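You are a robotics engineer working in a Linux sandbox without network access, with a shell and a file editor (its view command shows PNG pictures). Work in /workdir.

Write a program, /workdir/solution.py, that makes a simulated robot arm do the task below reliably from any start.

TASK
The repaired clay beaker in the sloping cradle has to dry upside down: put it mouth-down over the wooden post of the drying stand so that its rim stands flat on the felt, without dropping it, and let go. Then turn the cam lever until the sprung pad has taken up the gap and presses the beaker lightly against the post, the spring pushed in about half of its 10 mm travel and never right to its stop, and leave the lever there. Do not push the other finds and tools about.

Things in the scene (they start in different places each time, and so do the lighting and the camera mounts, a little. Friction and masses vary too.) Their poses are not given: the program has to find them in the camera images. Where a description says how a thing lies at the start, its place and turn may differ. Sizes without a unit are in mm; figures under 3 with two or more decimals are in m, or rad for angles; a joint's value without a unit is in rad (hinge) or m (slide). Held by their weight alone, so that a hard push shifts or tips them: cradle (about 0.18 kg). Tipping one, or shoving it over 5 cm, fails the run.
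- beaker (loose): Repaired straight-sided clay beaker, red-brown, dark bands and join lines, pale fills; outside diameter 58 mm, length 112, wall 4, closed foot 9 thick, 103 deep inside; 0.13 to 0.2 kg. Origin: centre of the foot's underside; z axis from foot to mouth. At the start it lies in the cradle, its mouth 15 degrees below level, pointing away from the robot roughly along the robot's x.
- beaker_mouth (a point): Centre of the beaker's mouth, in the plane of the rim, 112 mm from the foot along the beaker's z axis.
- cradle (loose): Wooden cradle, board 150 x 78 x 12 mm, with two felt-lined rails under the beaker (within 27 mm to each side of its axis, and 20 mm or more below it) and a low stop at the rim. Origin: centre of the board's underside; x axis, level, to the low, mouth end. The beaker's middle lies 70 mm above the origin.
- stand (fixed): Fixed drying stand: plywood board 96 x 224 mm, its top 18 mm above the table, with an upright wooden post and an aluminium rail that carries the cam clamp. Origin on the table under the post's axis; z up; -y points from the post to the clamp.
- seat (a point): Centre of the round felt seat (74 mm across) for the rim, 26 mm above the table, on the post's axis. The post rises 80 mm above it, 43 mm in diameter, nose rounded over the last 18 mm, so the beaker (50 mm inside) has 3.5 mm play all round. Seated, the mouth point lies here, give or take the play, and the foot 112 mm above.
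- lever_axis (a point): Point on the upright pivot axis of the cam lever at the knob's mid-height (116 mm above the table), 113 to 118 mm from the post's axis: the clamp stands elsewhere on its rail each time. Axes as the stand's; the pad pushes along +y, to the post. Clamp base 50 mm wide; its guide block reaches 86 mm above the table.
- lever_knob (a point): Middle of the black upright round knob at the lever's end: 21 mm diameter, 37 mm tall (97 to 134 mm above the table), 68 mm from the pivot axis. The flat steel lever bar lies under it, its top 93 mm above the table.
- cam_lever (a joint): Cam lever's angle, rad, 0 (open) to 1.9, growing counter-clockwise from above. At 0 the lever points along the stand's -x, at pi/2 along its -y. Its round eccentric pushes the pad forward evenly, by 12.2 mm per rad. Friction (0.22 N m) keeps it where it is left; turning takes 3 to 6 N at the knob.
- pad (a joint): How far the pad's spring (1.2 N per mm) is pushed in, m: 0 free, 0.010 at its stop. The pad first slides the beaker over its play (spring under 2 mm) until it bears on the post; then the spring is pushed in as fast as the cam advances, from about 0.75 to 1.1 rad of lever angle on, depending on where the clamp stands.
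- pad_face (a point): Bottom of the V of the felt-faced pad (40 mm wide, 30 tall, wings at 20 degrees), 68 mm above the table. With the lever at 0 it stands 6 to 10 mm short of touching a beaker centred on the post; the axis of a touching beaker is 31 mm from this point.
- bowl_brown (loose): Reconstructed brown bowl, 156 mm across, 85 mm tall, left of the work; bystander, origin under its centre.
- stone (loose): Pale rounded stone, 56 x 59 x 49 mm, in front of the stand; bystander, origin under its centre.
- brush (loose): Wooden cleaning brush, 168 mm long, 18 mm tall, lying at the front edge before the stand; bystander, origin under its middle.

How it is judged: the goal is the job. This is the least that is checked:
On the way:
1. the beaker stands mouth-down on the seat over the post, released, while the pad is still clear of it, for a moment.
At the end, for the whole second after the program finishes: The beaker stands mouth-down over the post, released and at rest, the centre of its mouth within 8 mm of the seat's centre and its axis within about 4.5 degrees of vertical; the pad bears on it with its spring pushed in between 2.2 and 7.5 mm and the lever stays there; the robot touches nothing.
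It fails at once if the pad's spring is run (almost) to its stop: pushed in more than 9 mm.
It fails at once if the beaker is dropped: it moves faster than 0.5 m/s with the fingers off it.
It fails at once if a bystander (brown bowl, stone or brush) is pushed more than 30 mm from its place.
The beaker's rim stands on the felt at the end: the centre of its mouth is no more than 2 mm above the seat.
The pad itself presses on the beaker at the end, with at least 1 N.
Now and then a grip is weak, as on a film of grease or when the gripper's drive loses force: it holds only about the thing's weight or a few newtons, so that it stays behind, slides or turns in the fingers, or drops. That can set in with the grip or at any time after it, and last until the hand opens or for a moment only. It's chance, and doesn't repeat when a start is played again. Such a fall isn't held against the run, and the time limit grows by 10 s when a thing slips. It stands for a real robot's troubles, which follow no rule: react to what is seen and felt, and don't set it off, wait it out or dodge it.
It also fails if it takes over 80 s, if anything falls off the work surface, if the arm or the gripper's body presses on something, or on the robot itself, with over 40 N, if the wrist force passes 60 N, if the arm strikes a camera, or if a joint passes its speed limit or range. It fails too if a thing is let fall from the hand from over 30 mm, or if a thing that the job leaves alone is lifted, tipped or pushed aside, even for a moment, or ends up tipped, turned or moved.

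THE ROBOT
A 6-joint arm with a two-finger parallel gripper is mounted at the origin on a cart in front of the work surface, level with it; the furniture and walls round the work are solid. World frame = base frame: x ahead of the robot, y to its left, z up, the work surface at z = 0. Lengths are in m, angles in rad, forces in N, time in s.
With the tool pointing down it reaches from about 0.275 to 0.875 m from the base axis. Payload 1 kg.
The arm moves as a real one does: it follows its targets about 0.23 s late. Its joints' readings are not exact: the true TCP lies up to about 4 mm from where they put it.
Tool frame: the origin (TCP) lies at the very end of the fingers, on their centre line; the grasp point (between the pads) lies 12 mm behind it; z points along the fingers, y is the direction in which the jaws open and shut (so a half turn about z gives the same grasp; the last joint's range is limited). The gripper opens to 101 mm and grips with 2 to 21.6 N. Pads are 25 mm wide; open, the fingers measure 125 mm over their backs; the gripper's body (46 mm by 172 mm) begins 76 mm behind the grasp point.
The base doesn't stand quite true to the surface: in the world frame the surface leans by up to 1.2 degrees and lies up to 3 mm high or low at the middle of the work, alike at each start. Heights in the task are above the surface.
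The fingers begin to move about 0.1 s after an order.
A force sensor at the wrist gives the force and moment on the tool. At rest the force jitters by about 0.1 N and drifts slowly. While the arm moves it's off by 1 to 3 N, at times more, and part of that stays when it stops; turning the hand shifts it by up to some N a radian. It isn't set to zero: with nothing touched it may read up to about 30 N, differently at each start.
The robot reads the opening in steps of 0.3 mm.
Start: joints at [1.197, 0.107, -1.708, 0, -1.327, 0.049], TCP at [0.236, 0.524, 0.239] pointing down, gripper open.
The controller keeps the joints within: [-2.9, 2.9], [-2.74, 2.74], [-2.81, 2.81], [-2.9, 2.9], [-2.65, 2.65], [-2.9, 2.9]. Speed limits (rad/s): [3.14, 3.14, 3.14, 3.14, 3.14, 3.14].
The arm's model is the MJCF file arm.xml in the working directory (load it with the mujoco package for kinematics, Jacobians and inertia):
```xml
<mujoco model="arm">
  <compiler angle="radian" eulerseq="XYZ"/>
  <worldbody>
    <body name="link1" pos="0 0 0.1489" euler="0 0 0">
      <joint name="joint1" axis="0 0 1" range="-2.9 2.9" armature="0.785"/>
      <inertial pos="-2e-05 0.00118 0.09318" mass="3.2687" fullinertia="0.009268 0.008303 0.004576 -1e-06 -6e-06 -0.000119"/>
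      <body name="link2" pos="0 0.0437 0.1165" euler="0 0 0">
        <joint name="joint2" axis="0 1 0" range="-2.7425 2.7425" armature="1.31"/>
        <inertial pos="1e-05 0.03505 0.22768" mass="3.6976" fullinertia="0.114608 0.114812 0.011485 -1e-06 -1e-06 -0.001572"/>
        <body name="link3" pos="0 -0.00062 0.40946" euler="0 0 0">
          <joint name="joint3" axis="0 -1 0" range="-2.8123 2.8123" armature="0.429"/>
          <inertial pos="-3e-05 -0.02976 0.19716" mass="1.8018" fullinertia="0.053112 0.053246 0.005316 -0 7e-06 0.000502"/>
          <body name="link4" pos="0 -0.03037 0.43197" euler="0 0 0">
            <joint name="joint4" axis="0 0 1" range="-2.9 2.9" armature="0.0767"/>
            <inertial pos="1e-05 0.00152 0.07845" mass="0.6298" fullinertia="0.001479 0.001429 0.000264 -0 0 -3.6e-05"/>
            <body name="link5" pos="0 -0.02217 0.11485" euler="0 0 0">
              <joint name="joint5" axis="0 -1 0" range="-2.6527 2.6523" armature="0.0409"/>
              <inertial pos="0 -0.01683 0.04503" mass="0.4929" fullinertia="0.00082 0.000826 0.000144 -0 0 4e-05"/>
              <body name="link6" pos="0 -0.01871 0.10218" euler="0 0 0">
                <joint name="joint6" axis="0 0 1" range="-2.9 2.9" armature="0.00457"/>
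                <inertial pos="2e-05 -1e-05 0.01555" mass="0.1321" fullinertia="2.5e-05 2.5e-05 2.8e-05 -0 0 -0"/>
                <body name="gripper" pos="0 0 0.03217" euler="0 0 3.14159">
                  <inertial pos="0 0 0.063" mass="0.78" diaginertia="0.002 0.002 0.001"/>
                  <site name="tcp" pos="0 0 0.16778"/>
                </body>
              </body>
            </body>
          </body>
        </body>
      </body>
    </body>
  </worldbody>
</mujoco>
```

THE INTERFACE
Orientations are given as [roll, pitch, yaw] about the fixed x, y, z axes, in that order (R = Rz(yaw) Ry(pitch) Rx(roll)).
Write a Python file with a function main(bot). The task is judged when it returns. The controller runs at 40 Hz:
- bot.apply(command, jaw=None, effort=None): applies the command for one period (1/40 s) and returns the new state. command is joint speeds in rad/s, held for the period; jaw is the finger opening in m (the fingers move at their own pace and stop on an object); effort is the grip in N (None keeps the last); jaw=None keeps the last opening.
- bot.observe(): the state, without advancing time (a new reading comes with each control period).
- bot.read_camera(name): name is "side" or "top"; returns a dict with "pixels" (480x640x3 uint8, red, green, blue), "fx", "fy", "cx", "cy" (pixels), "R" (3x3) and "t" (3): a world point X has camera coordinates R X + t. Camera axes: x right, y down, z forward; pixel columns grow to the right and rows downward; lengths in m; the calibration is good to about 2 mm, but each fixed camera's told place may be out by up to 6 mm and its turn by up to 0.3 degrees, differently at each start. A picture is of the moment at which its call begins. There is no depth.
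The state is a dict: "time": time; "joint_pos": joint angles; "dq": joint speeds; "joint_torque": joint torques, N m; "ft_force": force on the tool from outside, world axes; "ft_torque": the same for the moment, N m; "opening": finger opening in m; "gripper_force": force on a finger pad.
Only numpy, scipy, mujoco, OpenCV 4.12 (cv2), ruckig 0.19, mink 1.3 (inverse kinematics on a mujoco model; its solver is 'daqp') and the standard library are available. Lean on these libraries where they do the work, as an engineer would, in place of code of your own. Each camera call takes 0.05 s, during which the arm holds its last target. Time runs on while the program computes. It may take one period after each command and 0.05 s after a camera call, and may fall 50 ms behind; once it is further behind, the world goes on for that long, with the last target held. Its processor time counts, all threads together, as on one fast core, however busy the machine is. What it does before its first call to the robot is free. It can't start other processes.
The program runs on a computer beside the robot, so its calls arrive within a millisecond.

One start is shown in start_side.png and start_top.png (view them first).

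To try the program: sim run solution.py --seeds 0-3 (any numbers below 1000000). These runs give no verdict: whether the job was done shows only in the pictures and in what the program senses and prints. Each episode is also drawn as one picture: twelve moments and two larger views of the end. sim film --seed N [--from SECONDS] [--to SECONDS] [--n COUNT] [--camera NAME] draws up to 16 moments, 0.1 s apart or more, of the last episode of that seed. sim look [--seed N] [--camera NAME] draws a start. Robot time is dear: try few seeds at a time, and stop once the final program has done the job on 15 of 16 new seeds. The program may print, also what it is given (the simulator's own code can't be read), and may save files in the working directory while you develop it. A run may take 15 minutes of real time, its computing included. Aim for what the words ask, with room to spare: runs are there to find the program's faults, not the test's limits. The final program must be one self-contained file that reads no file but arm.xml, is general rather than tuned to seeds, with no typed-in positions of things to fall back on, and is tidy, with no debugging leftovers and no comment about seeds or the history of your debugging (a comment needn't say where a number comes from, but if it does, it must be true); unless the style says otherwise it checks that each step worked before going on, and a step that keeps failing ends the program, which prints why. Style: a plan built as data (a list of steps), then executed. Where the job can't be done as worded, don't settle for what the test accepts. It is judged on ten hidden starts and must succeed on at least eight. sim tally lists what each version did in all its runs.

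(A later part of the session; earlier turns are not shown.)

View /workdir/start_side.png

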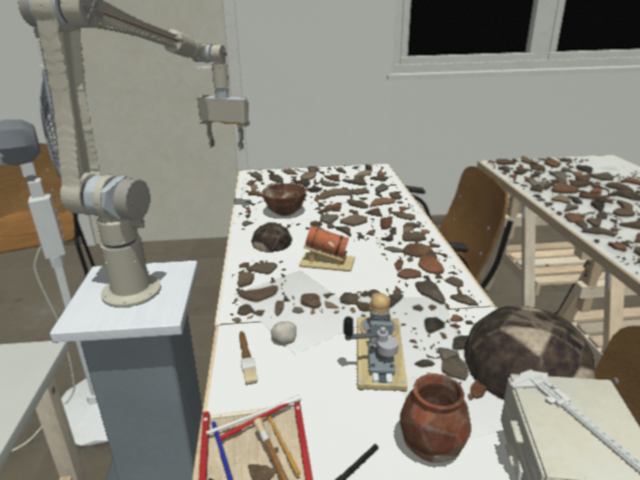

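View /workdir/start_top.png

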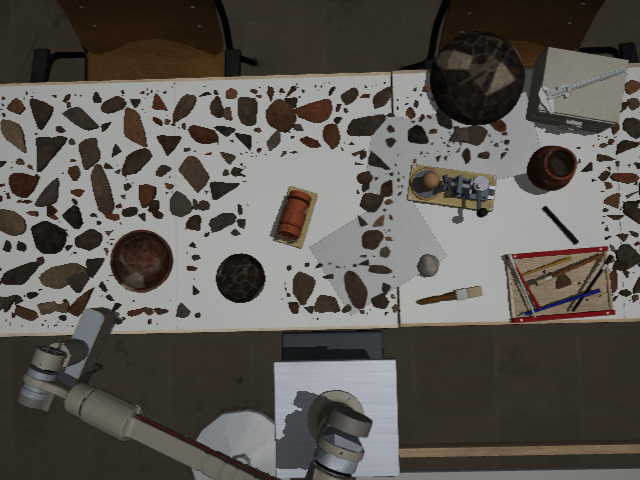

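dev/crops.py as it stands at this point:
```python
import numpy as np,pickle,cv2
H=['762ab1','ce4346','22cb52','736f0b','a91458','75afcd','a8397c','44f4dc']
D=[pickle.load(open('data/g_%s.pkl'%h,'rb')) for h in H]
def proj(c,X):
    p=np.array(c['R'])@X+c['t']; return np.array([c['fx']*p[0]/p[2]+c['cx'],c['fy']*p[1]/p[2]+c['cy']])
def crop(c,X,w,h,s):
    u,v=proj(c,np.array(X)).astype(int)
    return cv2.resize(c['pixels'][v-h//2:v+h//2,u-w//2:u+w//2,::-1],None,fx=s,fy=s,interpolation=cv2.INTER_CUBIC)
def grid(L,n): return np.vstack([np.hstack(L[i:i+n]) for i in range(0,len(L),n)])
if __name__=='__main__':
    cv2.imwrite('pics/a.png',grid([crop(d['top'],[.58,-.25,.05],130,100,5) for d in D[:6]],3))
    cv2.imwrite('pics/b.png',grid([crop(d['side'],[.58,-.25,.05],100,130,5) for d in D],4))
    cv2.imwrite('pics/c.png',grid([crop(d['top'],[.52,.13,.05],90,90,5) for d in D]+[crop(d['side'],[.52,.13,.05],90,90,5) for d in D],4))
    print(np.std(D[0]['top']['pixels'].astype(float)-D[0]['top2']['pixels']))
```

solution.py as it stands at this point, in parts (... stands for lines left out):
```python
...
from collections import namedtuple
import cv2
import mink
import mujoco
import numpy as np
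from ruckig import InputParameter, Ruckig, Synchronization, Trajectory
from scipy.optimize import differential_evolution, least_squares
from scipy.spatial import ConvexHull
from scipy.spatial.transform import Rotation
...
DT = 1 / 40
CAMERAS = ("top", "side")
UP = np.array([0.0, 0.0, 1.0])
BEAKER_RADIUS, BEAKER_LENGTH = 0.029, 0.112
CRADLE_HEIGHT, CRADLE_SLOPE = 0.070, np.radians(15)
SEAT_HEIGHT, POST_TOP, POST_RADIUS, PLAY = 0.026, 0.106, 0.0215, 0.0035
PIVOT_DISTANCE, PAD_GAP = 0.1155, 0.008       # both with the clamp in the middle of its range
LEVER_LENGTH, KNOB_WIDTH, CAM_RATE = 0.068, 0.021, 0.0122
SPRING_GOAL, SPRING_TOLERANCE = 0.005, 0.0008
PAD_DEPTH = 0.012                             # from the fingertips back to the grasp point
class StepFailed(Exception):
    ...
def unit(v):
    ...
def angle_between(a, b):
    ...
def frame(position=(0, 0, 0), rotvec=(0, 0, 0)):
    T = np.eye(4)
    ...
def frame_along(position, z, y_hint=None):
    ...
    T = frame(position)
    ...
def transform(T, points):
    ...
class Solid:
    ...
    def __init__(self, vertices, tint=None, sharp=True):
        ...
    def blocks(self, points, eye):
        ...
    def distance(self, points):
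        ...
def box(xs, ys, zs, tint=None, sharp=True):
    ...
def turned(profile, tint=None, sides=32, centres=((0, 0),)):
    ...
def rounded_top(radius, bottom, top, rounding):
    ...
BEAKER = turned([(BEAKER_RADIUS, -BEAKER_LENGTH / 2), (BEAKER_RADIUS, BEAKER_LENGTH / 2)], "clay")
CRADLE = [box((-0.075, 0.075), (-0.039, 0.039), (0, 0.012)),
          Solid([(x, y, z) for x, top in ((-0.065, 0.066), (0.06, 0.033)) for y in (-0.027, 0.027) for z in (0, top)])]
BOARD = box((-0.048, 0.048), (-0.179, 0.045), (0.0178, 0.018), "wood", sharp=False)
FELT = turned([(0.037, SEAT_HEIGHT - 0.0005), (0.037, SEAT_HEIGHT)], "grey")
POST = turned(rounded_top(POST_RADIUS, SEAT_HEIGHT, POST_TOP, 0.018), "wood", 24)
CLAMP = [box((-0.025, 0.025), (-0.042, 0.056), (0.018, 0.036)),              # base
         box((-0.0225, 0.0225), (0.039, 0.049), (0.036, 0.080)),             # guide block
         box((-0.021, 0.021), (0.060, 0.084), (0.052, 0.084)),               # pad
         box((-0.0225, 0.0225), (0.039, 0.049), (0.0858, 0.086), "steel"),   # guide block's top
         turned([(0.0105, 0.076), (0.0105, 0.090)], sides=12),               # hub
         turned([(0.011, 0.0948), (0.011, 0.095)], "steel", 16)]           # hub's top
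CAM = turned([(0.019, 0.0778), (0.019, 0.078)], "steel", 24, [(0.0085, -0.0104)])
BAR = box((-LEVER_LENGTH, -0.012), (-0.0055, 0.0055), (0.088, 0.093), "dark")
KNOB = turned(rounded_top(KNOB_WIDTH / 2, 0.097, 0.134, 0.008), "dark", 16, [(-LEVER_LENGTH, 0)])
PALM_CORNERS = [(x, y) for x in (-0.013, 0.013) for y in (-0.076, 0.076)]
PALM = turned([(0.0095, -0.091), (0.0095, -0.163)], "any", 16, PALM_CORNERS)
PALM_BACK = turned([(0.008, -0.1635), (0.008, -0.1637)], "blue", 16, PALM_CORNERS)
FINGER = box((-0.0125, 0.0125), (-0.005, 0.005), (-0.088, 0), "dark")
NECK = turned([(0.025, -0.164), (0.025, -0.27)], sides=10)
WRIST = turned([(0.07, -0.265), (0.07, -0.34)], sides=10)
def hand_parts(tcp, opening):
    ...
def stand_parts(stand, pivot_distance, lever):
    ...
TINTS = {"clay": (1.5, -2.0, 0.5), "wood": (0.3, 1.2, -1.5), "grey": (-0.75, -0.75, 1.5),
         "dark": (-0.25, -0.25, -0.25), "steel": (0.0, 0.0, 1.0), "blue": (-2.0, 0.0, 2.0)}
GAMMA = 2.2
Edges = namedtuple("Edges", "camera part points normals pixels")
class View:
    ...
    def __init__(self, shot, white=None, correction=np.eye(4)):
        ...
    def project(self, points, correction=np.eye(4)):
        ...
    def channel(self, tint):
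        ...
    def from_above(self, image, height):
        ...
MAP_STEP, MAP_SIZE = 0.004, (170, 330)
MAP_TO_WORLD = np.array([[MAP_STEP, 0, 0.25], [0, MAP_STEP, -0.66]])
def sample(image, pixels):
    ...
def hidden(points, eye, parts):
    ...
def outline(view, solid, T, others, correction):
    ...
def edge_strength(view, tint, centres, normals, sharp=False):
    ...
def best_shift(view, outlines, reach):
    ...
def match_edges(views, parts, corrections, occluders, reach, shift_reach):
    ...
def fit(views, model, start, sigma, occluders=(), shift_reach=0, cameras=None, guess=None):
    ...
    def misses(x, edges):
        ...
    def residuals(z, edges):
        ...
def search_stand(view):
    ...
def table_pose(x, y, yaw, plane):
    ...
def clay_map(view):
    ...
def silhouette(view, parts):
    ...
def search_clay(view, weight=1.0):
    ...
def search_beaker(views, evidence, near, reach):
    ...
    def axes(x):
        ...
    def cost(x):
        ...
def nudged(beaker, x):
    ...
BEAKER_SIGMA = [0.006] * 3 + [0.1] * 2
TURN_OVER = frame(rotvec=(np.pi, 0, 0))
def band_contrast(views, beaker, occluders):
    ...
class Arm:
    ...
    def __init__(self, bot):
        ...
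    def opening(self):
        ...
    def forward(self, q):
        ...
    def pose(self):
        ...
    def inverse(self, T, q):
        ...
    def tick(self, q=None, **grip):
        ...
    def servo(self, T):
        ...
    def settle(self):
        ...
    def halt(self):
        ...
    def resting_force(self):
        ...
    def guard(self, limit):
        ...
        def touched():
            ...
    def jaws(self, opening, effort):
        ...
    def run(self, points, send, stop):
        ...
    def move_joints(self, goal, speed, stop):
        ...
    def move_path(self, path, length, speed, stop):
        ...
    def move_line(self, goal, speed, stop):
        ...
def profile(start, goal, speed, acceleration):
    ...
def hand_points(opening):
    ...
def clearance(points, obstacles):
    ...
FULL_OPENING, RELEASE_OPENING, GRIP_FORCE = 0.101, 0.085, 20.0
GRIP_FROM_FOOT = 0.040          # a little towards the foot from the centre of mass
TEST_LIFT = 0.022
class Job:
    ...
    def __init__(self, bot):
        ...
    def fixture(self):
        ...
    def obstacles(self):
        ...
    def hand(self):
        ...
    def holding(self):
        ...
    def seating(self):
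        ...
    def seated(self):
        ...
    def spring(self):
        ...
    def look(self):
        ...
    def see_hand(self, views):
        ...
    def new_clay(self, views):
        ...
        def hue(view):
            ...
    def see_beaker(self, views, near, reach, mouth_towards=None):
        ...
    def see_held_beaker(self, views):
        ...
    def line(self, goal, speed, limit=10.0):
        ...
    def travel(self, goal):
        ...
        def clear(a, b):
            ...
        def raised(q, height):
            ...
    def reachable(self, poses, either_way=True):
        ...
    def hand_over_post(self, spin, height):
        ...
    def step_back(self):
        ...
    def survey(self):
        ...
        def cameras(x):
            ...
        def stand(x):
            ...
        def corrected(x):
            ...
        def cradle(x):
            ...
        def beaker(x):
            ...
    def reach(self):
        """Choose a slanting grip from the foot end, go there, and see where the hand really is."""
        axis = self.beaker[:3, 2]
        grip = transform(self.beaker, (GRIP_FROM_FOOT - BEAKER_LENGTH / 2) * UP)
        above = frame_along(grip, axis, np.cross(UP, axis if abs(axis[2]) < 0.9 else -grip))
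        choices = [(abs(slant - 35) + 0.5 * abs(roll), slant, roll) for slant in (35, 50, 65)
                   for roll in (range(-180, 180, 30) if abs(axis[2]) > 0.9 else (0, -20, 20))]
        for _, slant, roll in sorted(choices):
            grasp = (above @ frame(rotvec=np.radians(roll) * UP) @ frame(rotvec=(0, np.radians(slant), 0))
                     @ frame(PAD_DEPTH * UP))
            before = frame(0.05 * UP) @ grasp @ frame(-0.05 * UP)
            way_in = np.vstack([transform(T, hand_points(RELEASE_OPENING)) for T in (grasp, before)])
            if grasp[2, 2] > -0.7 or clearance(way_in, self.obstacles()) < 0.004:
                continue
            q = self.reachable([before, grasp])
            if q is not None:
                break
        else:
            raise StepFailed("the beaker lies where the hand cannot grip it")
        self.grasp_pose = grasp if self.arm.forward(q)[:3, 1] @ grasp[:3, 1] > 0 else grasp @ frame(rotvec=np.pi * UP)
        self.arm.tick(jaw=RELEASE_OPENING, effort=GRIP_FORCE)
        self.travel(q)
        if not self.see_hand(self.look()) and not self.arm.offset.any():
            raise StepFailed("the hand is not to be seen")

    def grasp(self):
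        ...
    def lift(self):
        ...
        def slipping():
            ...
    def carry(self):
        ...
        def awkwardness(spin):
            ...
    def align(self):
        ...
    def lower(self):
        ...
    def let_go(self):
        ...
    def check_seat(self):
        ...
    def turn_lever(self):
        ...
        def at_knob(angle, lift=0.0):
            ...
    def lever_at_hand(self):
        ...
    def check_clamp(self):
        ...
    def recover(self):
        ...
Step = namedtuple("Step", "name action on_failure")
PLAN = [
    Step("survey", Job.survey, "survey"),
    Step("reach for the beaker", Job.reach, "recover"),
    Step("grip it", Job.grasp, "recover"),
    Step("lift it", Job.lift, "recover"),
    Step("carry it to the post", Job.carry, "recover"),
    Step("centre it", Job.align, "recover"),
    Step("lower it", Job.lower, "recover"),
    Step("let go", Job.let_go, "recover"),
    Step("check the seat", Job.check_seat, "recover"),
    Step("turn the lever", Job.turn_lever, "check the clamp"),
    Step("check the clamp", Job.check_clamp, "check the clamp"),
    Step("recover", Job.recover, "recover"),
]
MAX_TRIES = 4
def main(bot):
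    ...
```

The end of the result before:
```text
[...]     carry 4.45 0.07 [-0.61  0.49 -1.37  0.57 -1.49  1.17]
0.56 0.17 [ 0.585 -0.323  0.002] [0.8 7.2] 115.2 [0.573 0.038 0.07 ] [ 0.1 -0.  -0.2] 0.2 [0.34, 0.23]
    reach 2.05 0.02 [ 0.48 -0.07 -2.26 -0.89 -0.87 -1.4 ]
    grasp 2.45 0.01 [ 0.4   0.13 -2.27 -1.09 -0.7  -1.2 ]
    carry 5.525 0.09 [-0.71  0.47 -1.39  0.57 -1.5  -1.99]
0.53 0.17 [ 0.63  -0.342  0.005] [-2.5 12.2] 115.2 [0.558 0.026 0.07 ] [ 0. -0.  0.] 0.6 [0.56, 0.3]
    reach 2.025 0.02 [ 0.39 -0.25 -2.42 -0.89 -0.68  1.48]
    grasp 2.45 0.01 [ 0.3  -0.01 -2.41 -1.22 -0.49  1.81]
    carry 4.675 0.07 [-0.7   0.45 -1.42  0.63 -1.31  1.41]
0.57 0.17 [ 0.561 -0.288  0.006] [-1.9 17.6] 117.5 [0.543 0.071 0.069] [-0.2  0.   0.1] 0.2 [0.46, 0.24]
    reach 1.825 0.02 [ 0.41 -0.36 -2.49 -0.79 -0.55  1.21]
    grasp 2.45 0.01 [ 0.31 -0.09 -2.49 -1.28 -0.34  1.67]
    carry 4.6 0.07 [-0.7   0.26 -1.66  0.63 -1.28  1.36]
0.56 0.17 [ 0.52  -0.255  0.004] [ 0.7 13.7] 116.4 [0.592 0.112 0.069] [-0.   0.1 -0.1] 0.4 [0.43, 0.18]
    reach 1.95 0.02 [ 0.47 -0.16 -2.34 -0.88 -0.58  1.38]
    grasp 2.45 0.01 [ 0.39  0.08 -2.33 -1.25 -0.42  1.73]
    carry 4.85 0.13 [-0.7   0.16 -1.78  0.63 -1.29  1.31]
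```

```bash
cd /workdir; sed -i 's/abs(slant - 35) + 0.5 \* abs(roll), slant, roll) for slant in (35, 50, 65)/abs(slant - 45) + 0.6 * abs(roll), slant, roll) for slant in (35, 45, 55, 65)/' solution.py
cat > dev/run.sh <<'E'
#!/bin/bash
cd /workdir; cat solution.py dev/wrap_tail.py $2 > dev/logged.py; sim run dev/logged.py --seeds $1
E
chmod +x dev/run.sh; dev/run.sh 0-1
```

```text
seed 0: ran (42.41 s, 3.26 s of it while the program computed)
  peaks (forces smoothed over 0.04 s; joint_speed as a share of its limit): {'wrist_N': 3.0, 'joint_speed': 0.41}
  printed:
      0.0 survey         off [0. 0. 0.] seat [389.   29.5  75. ] d 113.93 lev 0.143 spr -8.18 [ 3. 10.]
            hand True [-0.7  2.3  2.3] [103, 87, 67]
      0.7 reach for the  off [-0.7  2.3  2.3] seat [389.   29.5  75. ] d 113.93 lev 0.143 spr -8.18 
      6.8   held: slid 3.8 turned 4.9 H [ 9.6 -2.9  1.8] [47.2  4.2] seat [386.4  50.4  77.4] {'sup': [88], 'score': np.float64(0.53)}
            hand True [ 0.9 -0.5 -0.3] [72, 99, 13]
     12.1   held: slid 20.7 turned 24.3 H [15.1  2.2 21. ] [22.9  5.3] seat [30.3 94.2 24.2] {'sup': [70], 'score': np.float64(0.46)}
     15.0   held: slid 19.3 turned 6.8 H [-1.9  3.9 12.1] [29.5  3.5] seat [  4.1 124.7   6.8] {'sup': [77], 'score': np.float64(0.6)}
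     16.7   held: slid 17.2 turned 14.3 H [ 3.8  3.  28.3] [16.4  9.6] seat [14.5 73.2 14.2] {'sup': [54], 'score': np.float64(0.56)}
     19.2   held: slid 20.9 turned 8.3 H [-7.4  5.9 10.9] [22.6  3.9] seat [  2.2 107.4   8.3] {'sup': [70], 'score': np.float64(0.61)}
     20.6   held: slid 5.9 turned 2.1 H [-2.6  3.8 13.7] [24.7  4. ] seat [ 7.4 83.9  2.2] {'sup': [75], 'score': np.float64(0.6)}
    'centre it' failed: the beaker does not stay centred over the post.
     22.4 recover        off [ 0.9 -0.5 -0.3] seat [ 7.4 83.9  2.2] d 113.93 lev 0.143 spr -8.18 
            hand True [0.8 0.8 1.8] [118, 127, 19]
     22.7   held: slid 12.4 turned 9.6 H [-2.6  4.2 26. ] [15.6  7.2] seat [13.5 79.7  9.5] {'sup': [58], 'score': np.float64(0.59)}
     25.0   held: slid 13.0 turned 4.1 H [-7.6  4.8 14. ] [18.8  4.7] seat [  3.4 100.6   4.1] {'sup': [69], 'score': np.float64(0.61)}
     26.3   held: slid 4.3 turned 2.7 H [-3.5  3.6 14.8] [21.5  4.7] seat [ 8.1 86.2  2.8] {'sup': [72], 'score': np.float64(0.61)}
     27.4   held: slid 9.9 turned 7.0 H [-5.4  4.9 24.5] [14.7  6.3] seat [10.3 79.9  6.9] {'sup': [58], 'score': np.float64(0.6)}
     29.6   held: slid 8.8 turned 0.6 H [-9.5  4.7 16.7] [14.3  5.9] seat [ 0.5 96.3  0.6] {'sup': [61], 'score': np.float64(0.61)}
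    'centre it' failed: the beaker does not stay centred over the post.
     30.5 recover        off [0.8 0.8 1.8] seat [ 0.5 96.3  0.6] d 113.93 lev 0.143 spr -8.18 
            hand True [1.1 1.6 2.1] [127, 49, 25]
     30.8   held: slid 3.5 turned 3.5 H [-6.4  4.2 15.1] [17.9  5.6] seat [ 7.6 89.1  3.6] {'sup': [70], 'score': np.float64(0.6)}
     31.9   held: slid 3.1 turned 2.9 H [-3.3  4.  14.9] [20.8  5.4] seat [ 7.6 87.2  3. ] {'sup': [74], 'score': np.float64(0.62)}
     33.1   held: slid 3.1 turned 3.3 H [-0.2  3.7 15. ] [24.  5.] seat [ 7.8 86.8  3.4] {'sup': [82], 'score': np.float64(0.6)}
     34.2   held: slid 17.8 turned 18.9 H [10.2  0.6  0.9] [42.6  1. ] seat [35.3 99.7 19. ] {'sup': [77], 'score': np.float64(0.58)}
     36.0   held: slid 2.0 turned 2.3 H [12.   0.4  0.1] [44.8  0.3] seat [ 5.8 87.4  2.4] {'sup': [95], 'score': np.float64(0.47)}
    'centre it' failed: the beaker does not stay centred over the post.
     36.8 recover        off [1.1 1.6 2.1] seat [ 5.8 87.4  2.4] d 113.93 lev 0.143 spr -8.18 
            hand True [ 0.9 -0.4  0.5] [90, 74, 21]
     37.1   held: slid 2.3 turned 0.5 H [9.8 0.9 0.4] [44.9  0.8] seat [ 1.9 87.4  0.5] {'sup': [95], 'score': np.float64(0.47)}
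     37.9   held: slid 0.2 turned 0.3 H [9.7 0.9 0.3] [44.9  0.5] seat [ 1.9 87.8  0.3] {'sup': [93], 'score': np.float64(0.47)}
     38.7   held: slid 0.3 turned 0.5 H [9.6 1.2 0.1] [45.  0.] seat [ 1.7 87.7  0.5] {'sup': [97], 'score': np.float64(0.47)}
     39.5   held: slid 0.5 turned 0.6 H [9.7 0.9 0.5] [45.   0.7] seat [ 1.8 87.3  0.6] {'sup': [96], 'score': np.float64(0.47)}
     40.4   held: slid 0.4 turned 0.6 H [9.8 1.2 0.2] [45.1  0.1] seat [ 1.9 87.7  0.6] {'sup': [94], 'score': np.float64(0.47)}
    'centre it' failed: the beaker does not stay centred over the post.
     41.1 recover        off [ 0.9 -0.4  0.5] seat [ 1.9 87.7  0.6] d 113.93 lev 0.143 spr -8.18 
    Giving up at 'centre it': the beaker does not stay centred over the post.
    log 762ab1
seed 1: ran (43.1 s, 2.98 s of it while the program computed)
  peaks (forces smoothed over 0.04 s; joint_speed as a share of its limit): {'wrist_N': 4.11, 'joint_speed': 0.41}
  printed:
      0.0 survey         off [0. 0. 0.] seat [370.7  29.5  75. ] d 115.71 lev 0.063 spr -10.95 [ 4. 11.]
            hand True [-2.8 -0.2  2.9] [88, 93, 51]
      0.7 reach for the  off [-2.8 -0.2  2.9] seat [370.7  29.5  75. ] d 115.71 lev 0.063 spr -10.95 
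      6.8   held: slid 1.8 turned 0.6 H [11.2  1.  -1.5] [44.3  0. ] seat [368.2  51.   74.3] {'sup': [92], 'score': np.float64(0.58)}
            hand True [-2.3 -1.8  2.1] [111, 101, 23]
     12.8   held: slid 2.5 turned 1.1 H [ 8.8  1.  -0.9] [45.4 -0.1] seat [  2.6 110.9   1.1] {'sup': [90], 'score': np.float64(0.44)}
     14.0   held: slid 14.1 turned 12.4 H [12.7  4.1 12.2] [35.5  8. ] seat [17.7 77.4 12.3] {'sup': [73], 'score': np.float64(0.43)}
     16.5   held: slid 14.0 turned 13.4 H [ 7.2 11.2 22.9] [23.5 15.4] seat [24.  82.7 13.4] {'sup': [58], 'score': np.float64(0.48)}
     18.9   held: slid 15.1 turned 4.9 H [-6.4 16.5 19. ] [18.8 17.4] seat [16.4 95.4  4.9] {'sup': [64], 'score': np.float64(0.56)}
     20.2   held: slid 5.6 turned 5.0 H [-11.8  16.8  17.4] [13.9 17. ] seat [ 8.1 91.2  5. ] {'sup': [46], 'score': np.float64(0.57)}
    'centre it' failed: the beaker does not stay centred over the post.
     21.2 recover        off [-2.3 -1.8  2.1] seat [ 8.1 91.2  5. ] d 115.71 lev 0.063 spr -10.95 
            hand True [-1.4  0.6  2.1] [115, 83, 40]
     21.5   held: slid 2.4 turned 1.6 H [-9.8 15.5 18. ] [12.3 17.5] seat [ 1.3 87.2  1.6] {'sup': [47], 'score': np.float64(0.56)}
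     22.6   held: slid 5.7 turned 6.1 H [-14.7  17.7  20.1] [ 6.5 19.8] seat [10.1 86.7  6. ] {'sup': [45], 'score': np.float64(0.56)}
     23.9   held: slid 6.0 turned 2.0 H [-14.2  16.1  14.4] [ 8.3 18.8] seat [ 4.3 93.8  2. ] {'sup': [71], 'score': np.float64(0.54)}
     25.1   held: slid 2.1 turned 2.2 H [-12.3  15.4  14.4] [10.4 18. ] seat [ 5.5 88.   2.2] {'sup': [69], 'score': np.float64(0.53)}
     26.2   held: slid 8.9 turned 8.9 H [-17.5  20.2  19.8] [ 2.9 22.9] seat [14.2 83.   8.8] {'sup': [53], 'score': np.float64(0.54)}
    'centre it' failed: the beaker does not stay centred over the post.
     28.3 recover        off [-1.4  0.6  2.1] seat [14.2 83.   8.8] d 115.71 lev 0.063 spr -10.95 
            hand True [-1.7  1.5  1.8] [88, 74, 41]
     28.6   held: slid 8.2 turned 4.3 H [-15.4  16.   13.1] [ 6.3 20.3] seat [ 7.4 95.6  4.3] {'sup': [67], 'score': np.float64(0.55)}
     29.8   held: slid 2.5 turned 0.5 H [-15.5  16.5  15.6] [ 6.  19.9] seat [ 1.4 85.6  0.6] {'sup': [62], 'score': np.float64(0.54)}
     30.8   held: slid 0.5 turned 0.8 H [-15.8  16.6  16. ] [ 5.4 20.4] seat [ 0.4 87.4  0.7] {'sup': [58], 'score': np.float64(0.53)}
     33.4   held: slid 1.5 turned 2.7 H [-14.4  16.3  16.1] [ 7.9 19.4] seat [ 8.  34.3  2.3] {'sup': [43], 'score': np.float64(0.55)}
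     30.8 lower it       off [-1.7  1.5  1.8] seat [ 8.  34.3  2.3] d 115.71 lev 0.063 spr -10.95 
    'lower it' failed: the beaker stopped 34 mm above the seat.
     33.4 recover        off [-1.7  1.5  1.8] seat [ 8.  34.3  2.3] d 115.71 lev 0.063 spr -10.95 
            hand True [-1.5  1.3  1.5] [90, 78, 35]
     33.6   held: slid 1.9 turned 1.9 H [-13.1  15.8  14.7] [ 9.8 18.7] seat [10.6 35.6  4.1] {'sup': [51], 'score': np.float64(0.54)}
     36.5   held: slid 4.1 turned 4.8 H [-16.   17.6  17.1] [ 5.3 20.7] seat [ 6.7 85.9  4.7] {'sup': [44], 'score': np.float64(0.54)}
     37.8   held: slid 4.0 turned 1.8 H [-14.5  16.1  13.7] [ 6.9 20.1] seat [ 4.8 91.5  1.8] {'sup': [69], 'score': np.float64(0.55)}
     38.9   held: slid 4.9 turned 2.8 H [-17.4  18.2  17. ] [ 4.3 21.2] seat [ 4.9 84.5  2.7] {'sup': [55], 'score': np.float64(0.54)}
     40.9   held: slid 5.1 turned 2.6 H [-14.7  16.2  13.2] [ 6.8 20.4] seat [ 6.8 92.1  2.6] {'sup': [67], 'score': np.float64(0.55)}
    'centre it' failed: the beaker does not stay centred over the post.
     41.8 recover        off [-1.5  1.3  1.5] seat [ 6.8 92.1  2.6] d 115.71 lev 0.063 spr -10.95 
    Giving up at 'centre it': the beaker does not stay centred over the post.
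    log ce4346
seed 0 drawn, picture: /workdir/pics/film_12_0.png
seed 1 drawn, picture: /workdir/pics/film_12_1.png
2 run
```

```bash
cd /workdir; cat > dev/show.py <<'E'
import sys; sys.path.insert(0,'dev'); sys.path.insert(0,'.')
from crops import grid,pickle
from solution import *
np.set_printoptions(suppress=True,linewidth=200)
def load(h):
    log,shots,notes=pickle.load(open('data/r_%s.pkl'%h,'rb'))
    C=[n for n in notes if n[0]=='survey'][-1][2]['corrections']
    W={n:View(r).white for _,n,r,_ in shots[:2]}
    V=[{n:View(r,W[n],C[n]) for _,n,r,_ in shots[i:i+2]} for i in range(0,len(shots),2)]
    return log,shots,notes,V
def draw(view,parts,centre,w=110,s=4):
    u,v=view.project(np.array(centre)).astype(int)-w//2; u=min(max(u,0),640-w);v=min(max(v,0),480-w)
    im=cv2.resize(np.clip(view.image[v:v+w,u:u+w,::-1]*210,0,255).astype(np.uint8),None,fx=s,fy=s,interpolation=cv2.INTER_CUBIC)
    for i,(so,T) in enumerate(parts):
        if so.tint:
          _,px,_=outline(view,so,T,parts[:i]+parts[i+1:],np.eye(4))
          for p in px[::2]: cv2.circle(im,tuple(((p-(u,v)+.5)*s-.5).round().astype(int)),1,(0,255,0),-1)
    return im
if __name__=='__main__':
  L=[]
  for a in sys.argv[1:]:
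    h,ks=a.split(':'); log,shots,notes,V=load(h)
    for k in map(int,ks.split(',')):
        k%=len(V)
        F=[n for n in notes if n[0]=='fit' and n[1]==2*k+2]
        parts=[(Solid(v,t),T) for n in F for v,t,T in n[2]]
        for n in CAMERAS: L.append(draw(V[k][n],parts,parts[-1][1][:3,3]+([0,0,0] if len(F[-1][2])==1 else [0,0,.03]),w=125))
  while len(L)%4: L.append(L[0]*0)
  cv2.imwrite('pics/a.png',grid(L,4))
E
python dev/show.py 762ab1:2,3,4,5,-1 ce4346:3,4,5
```

View /workdir/pics/a.png

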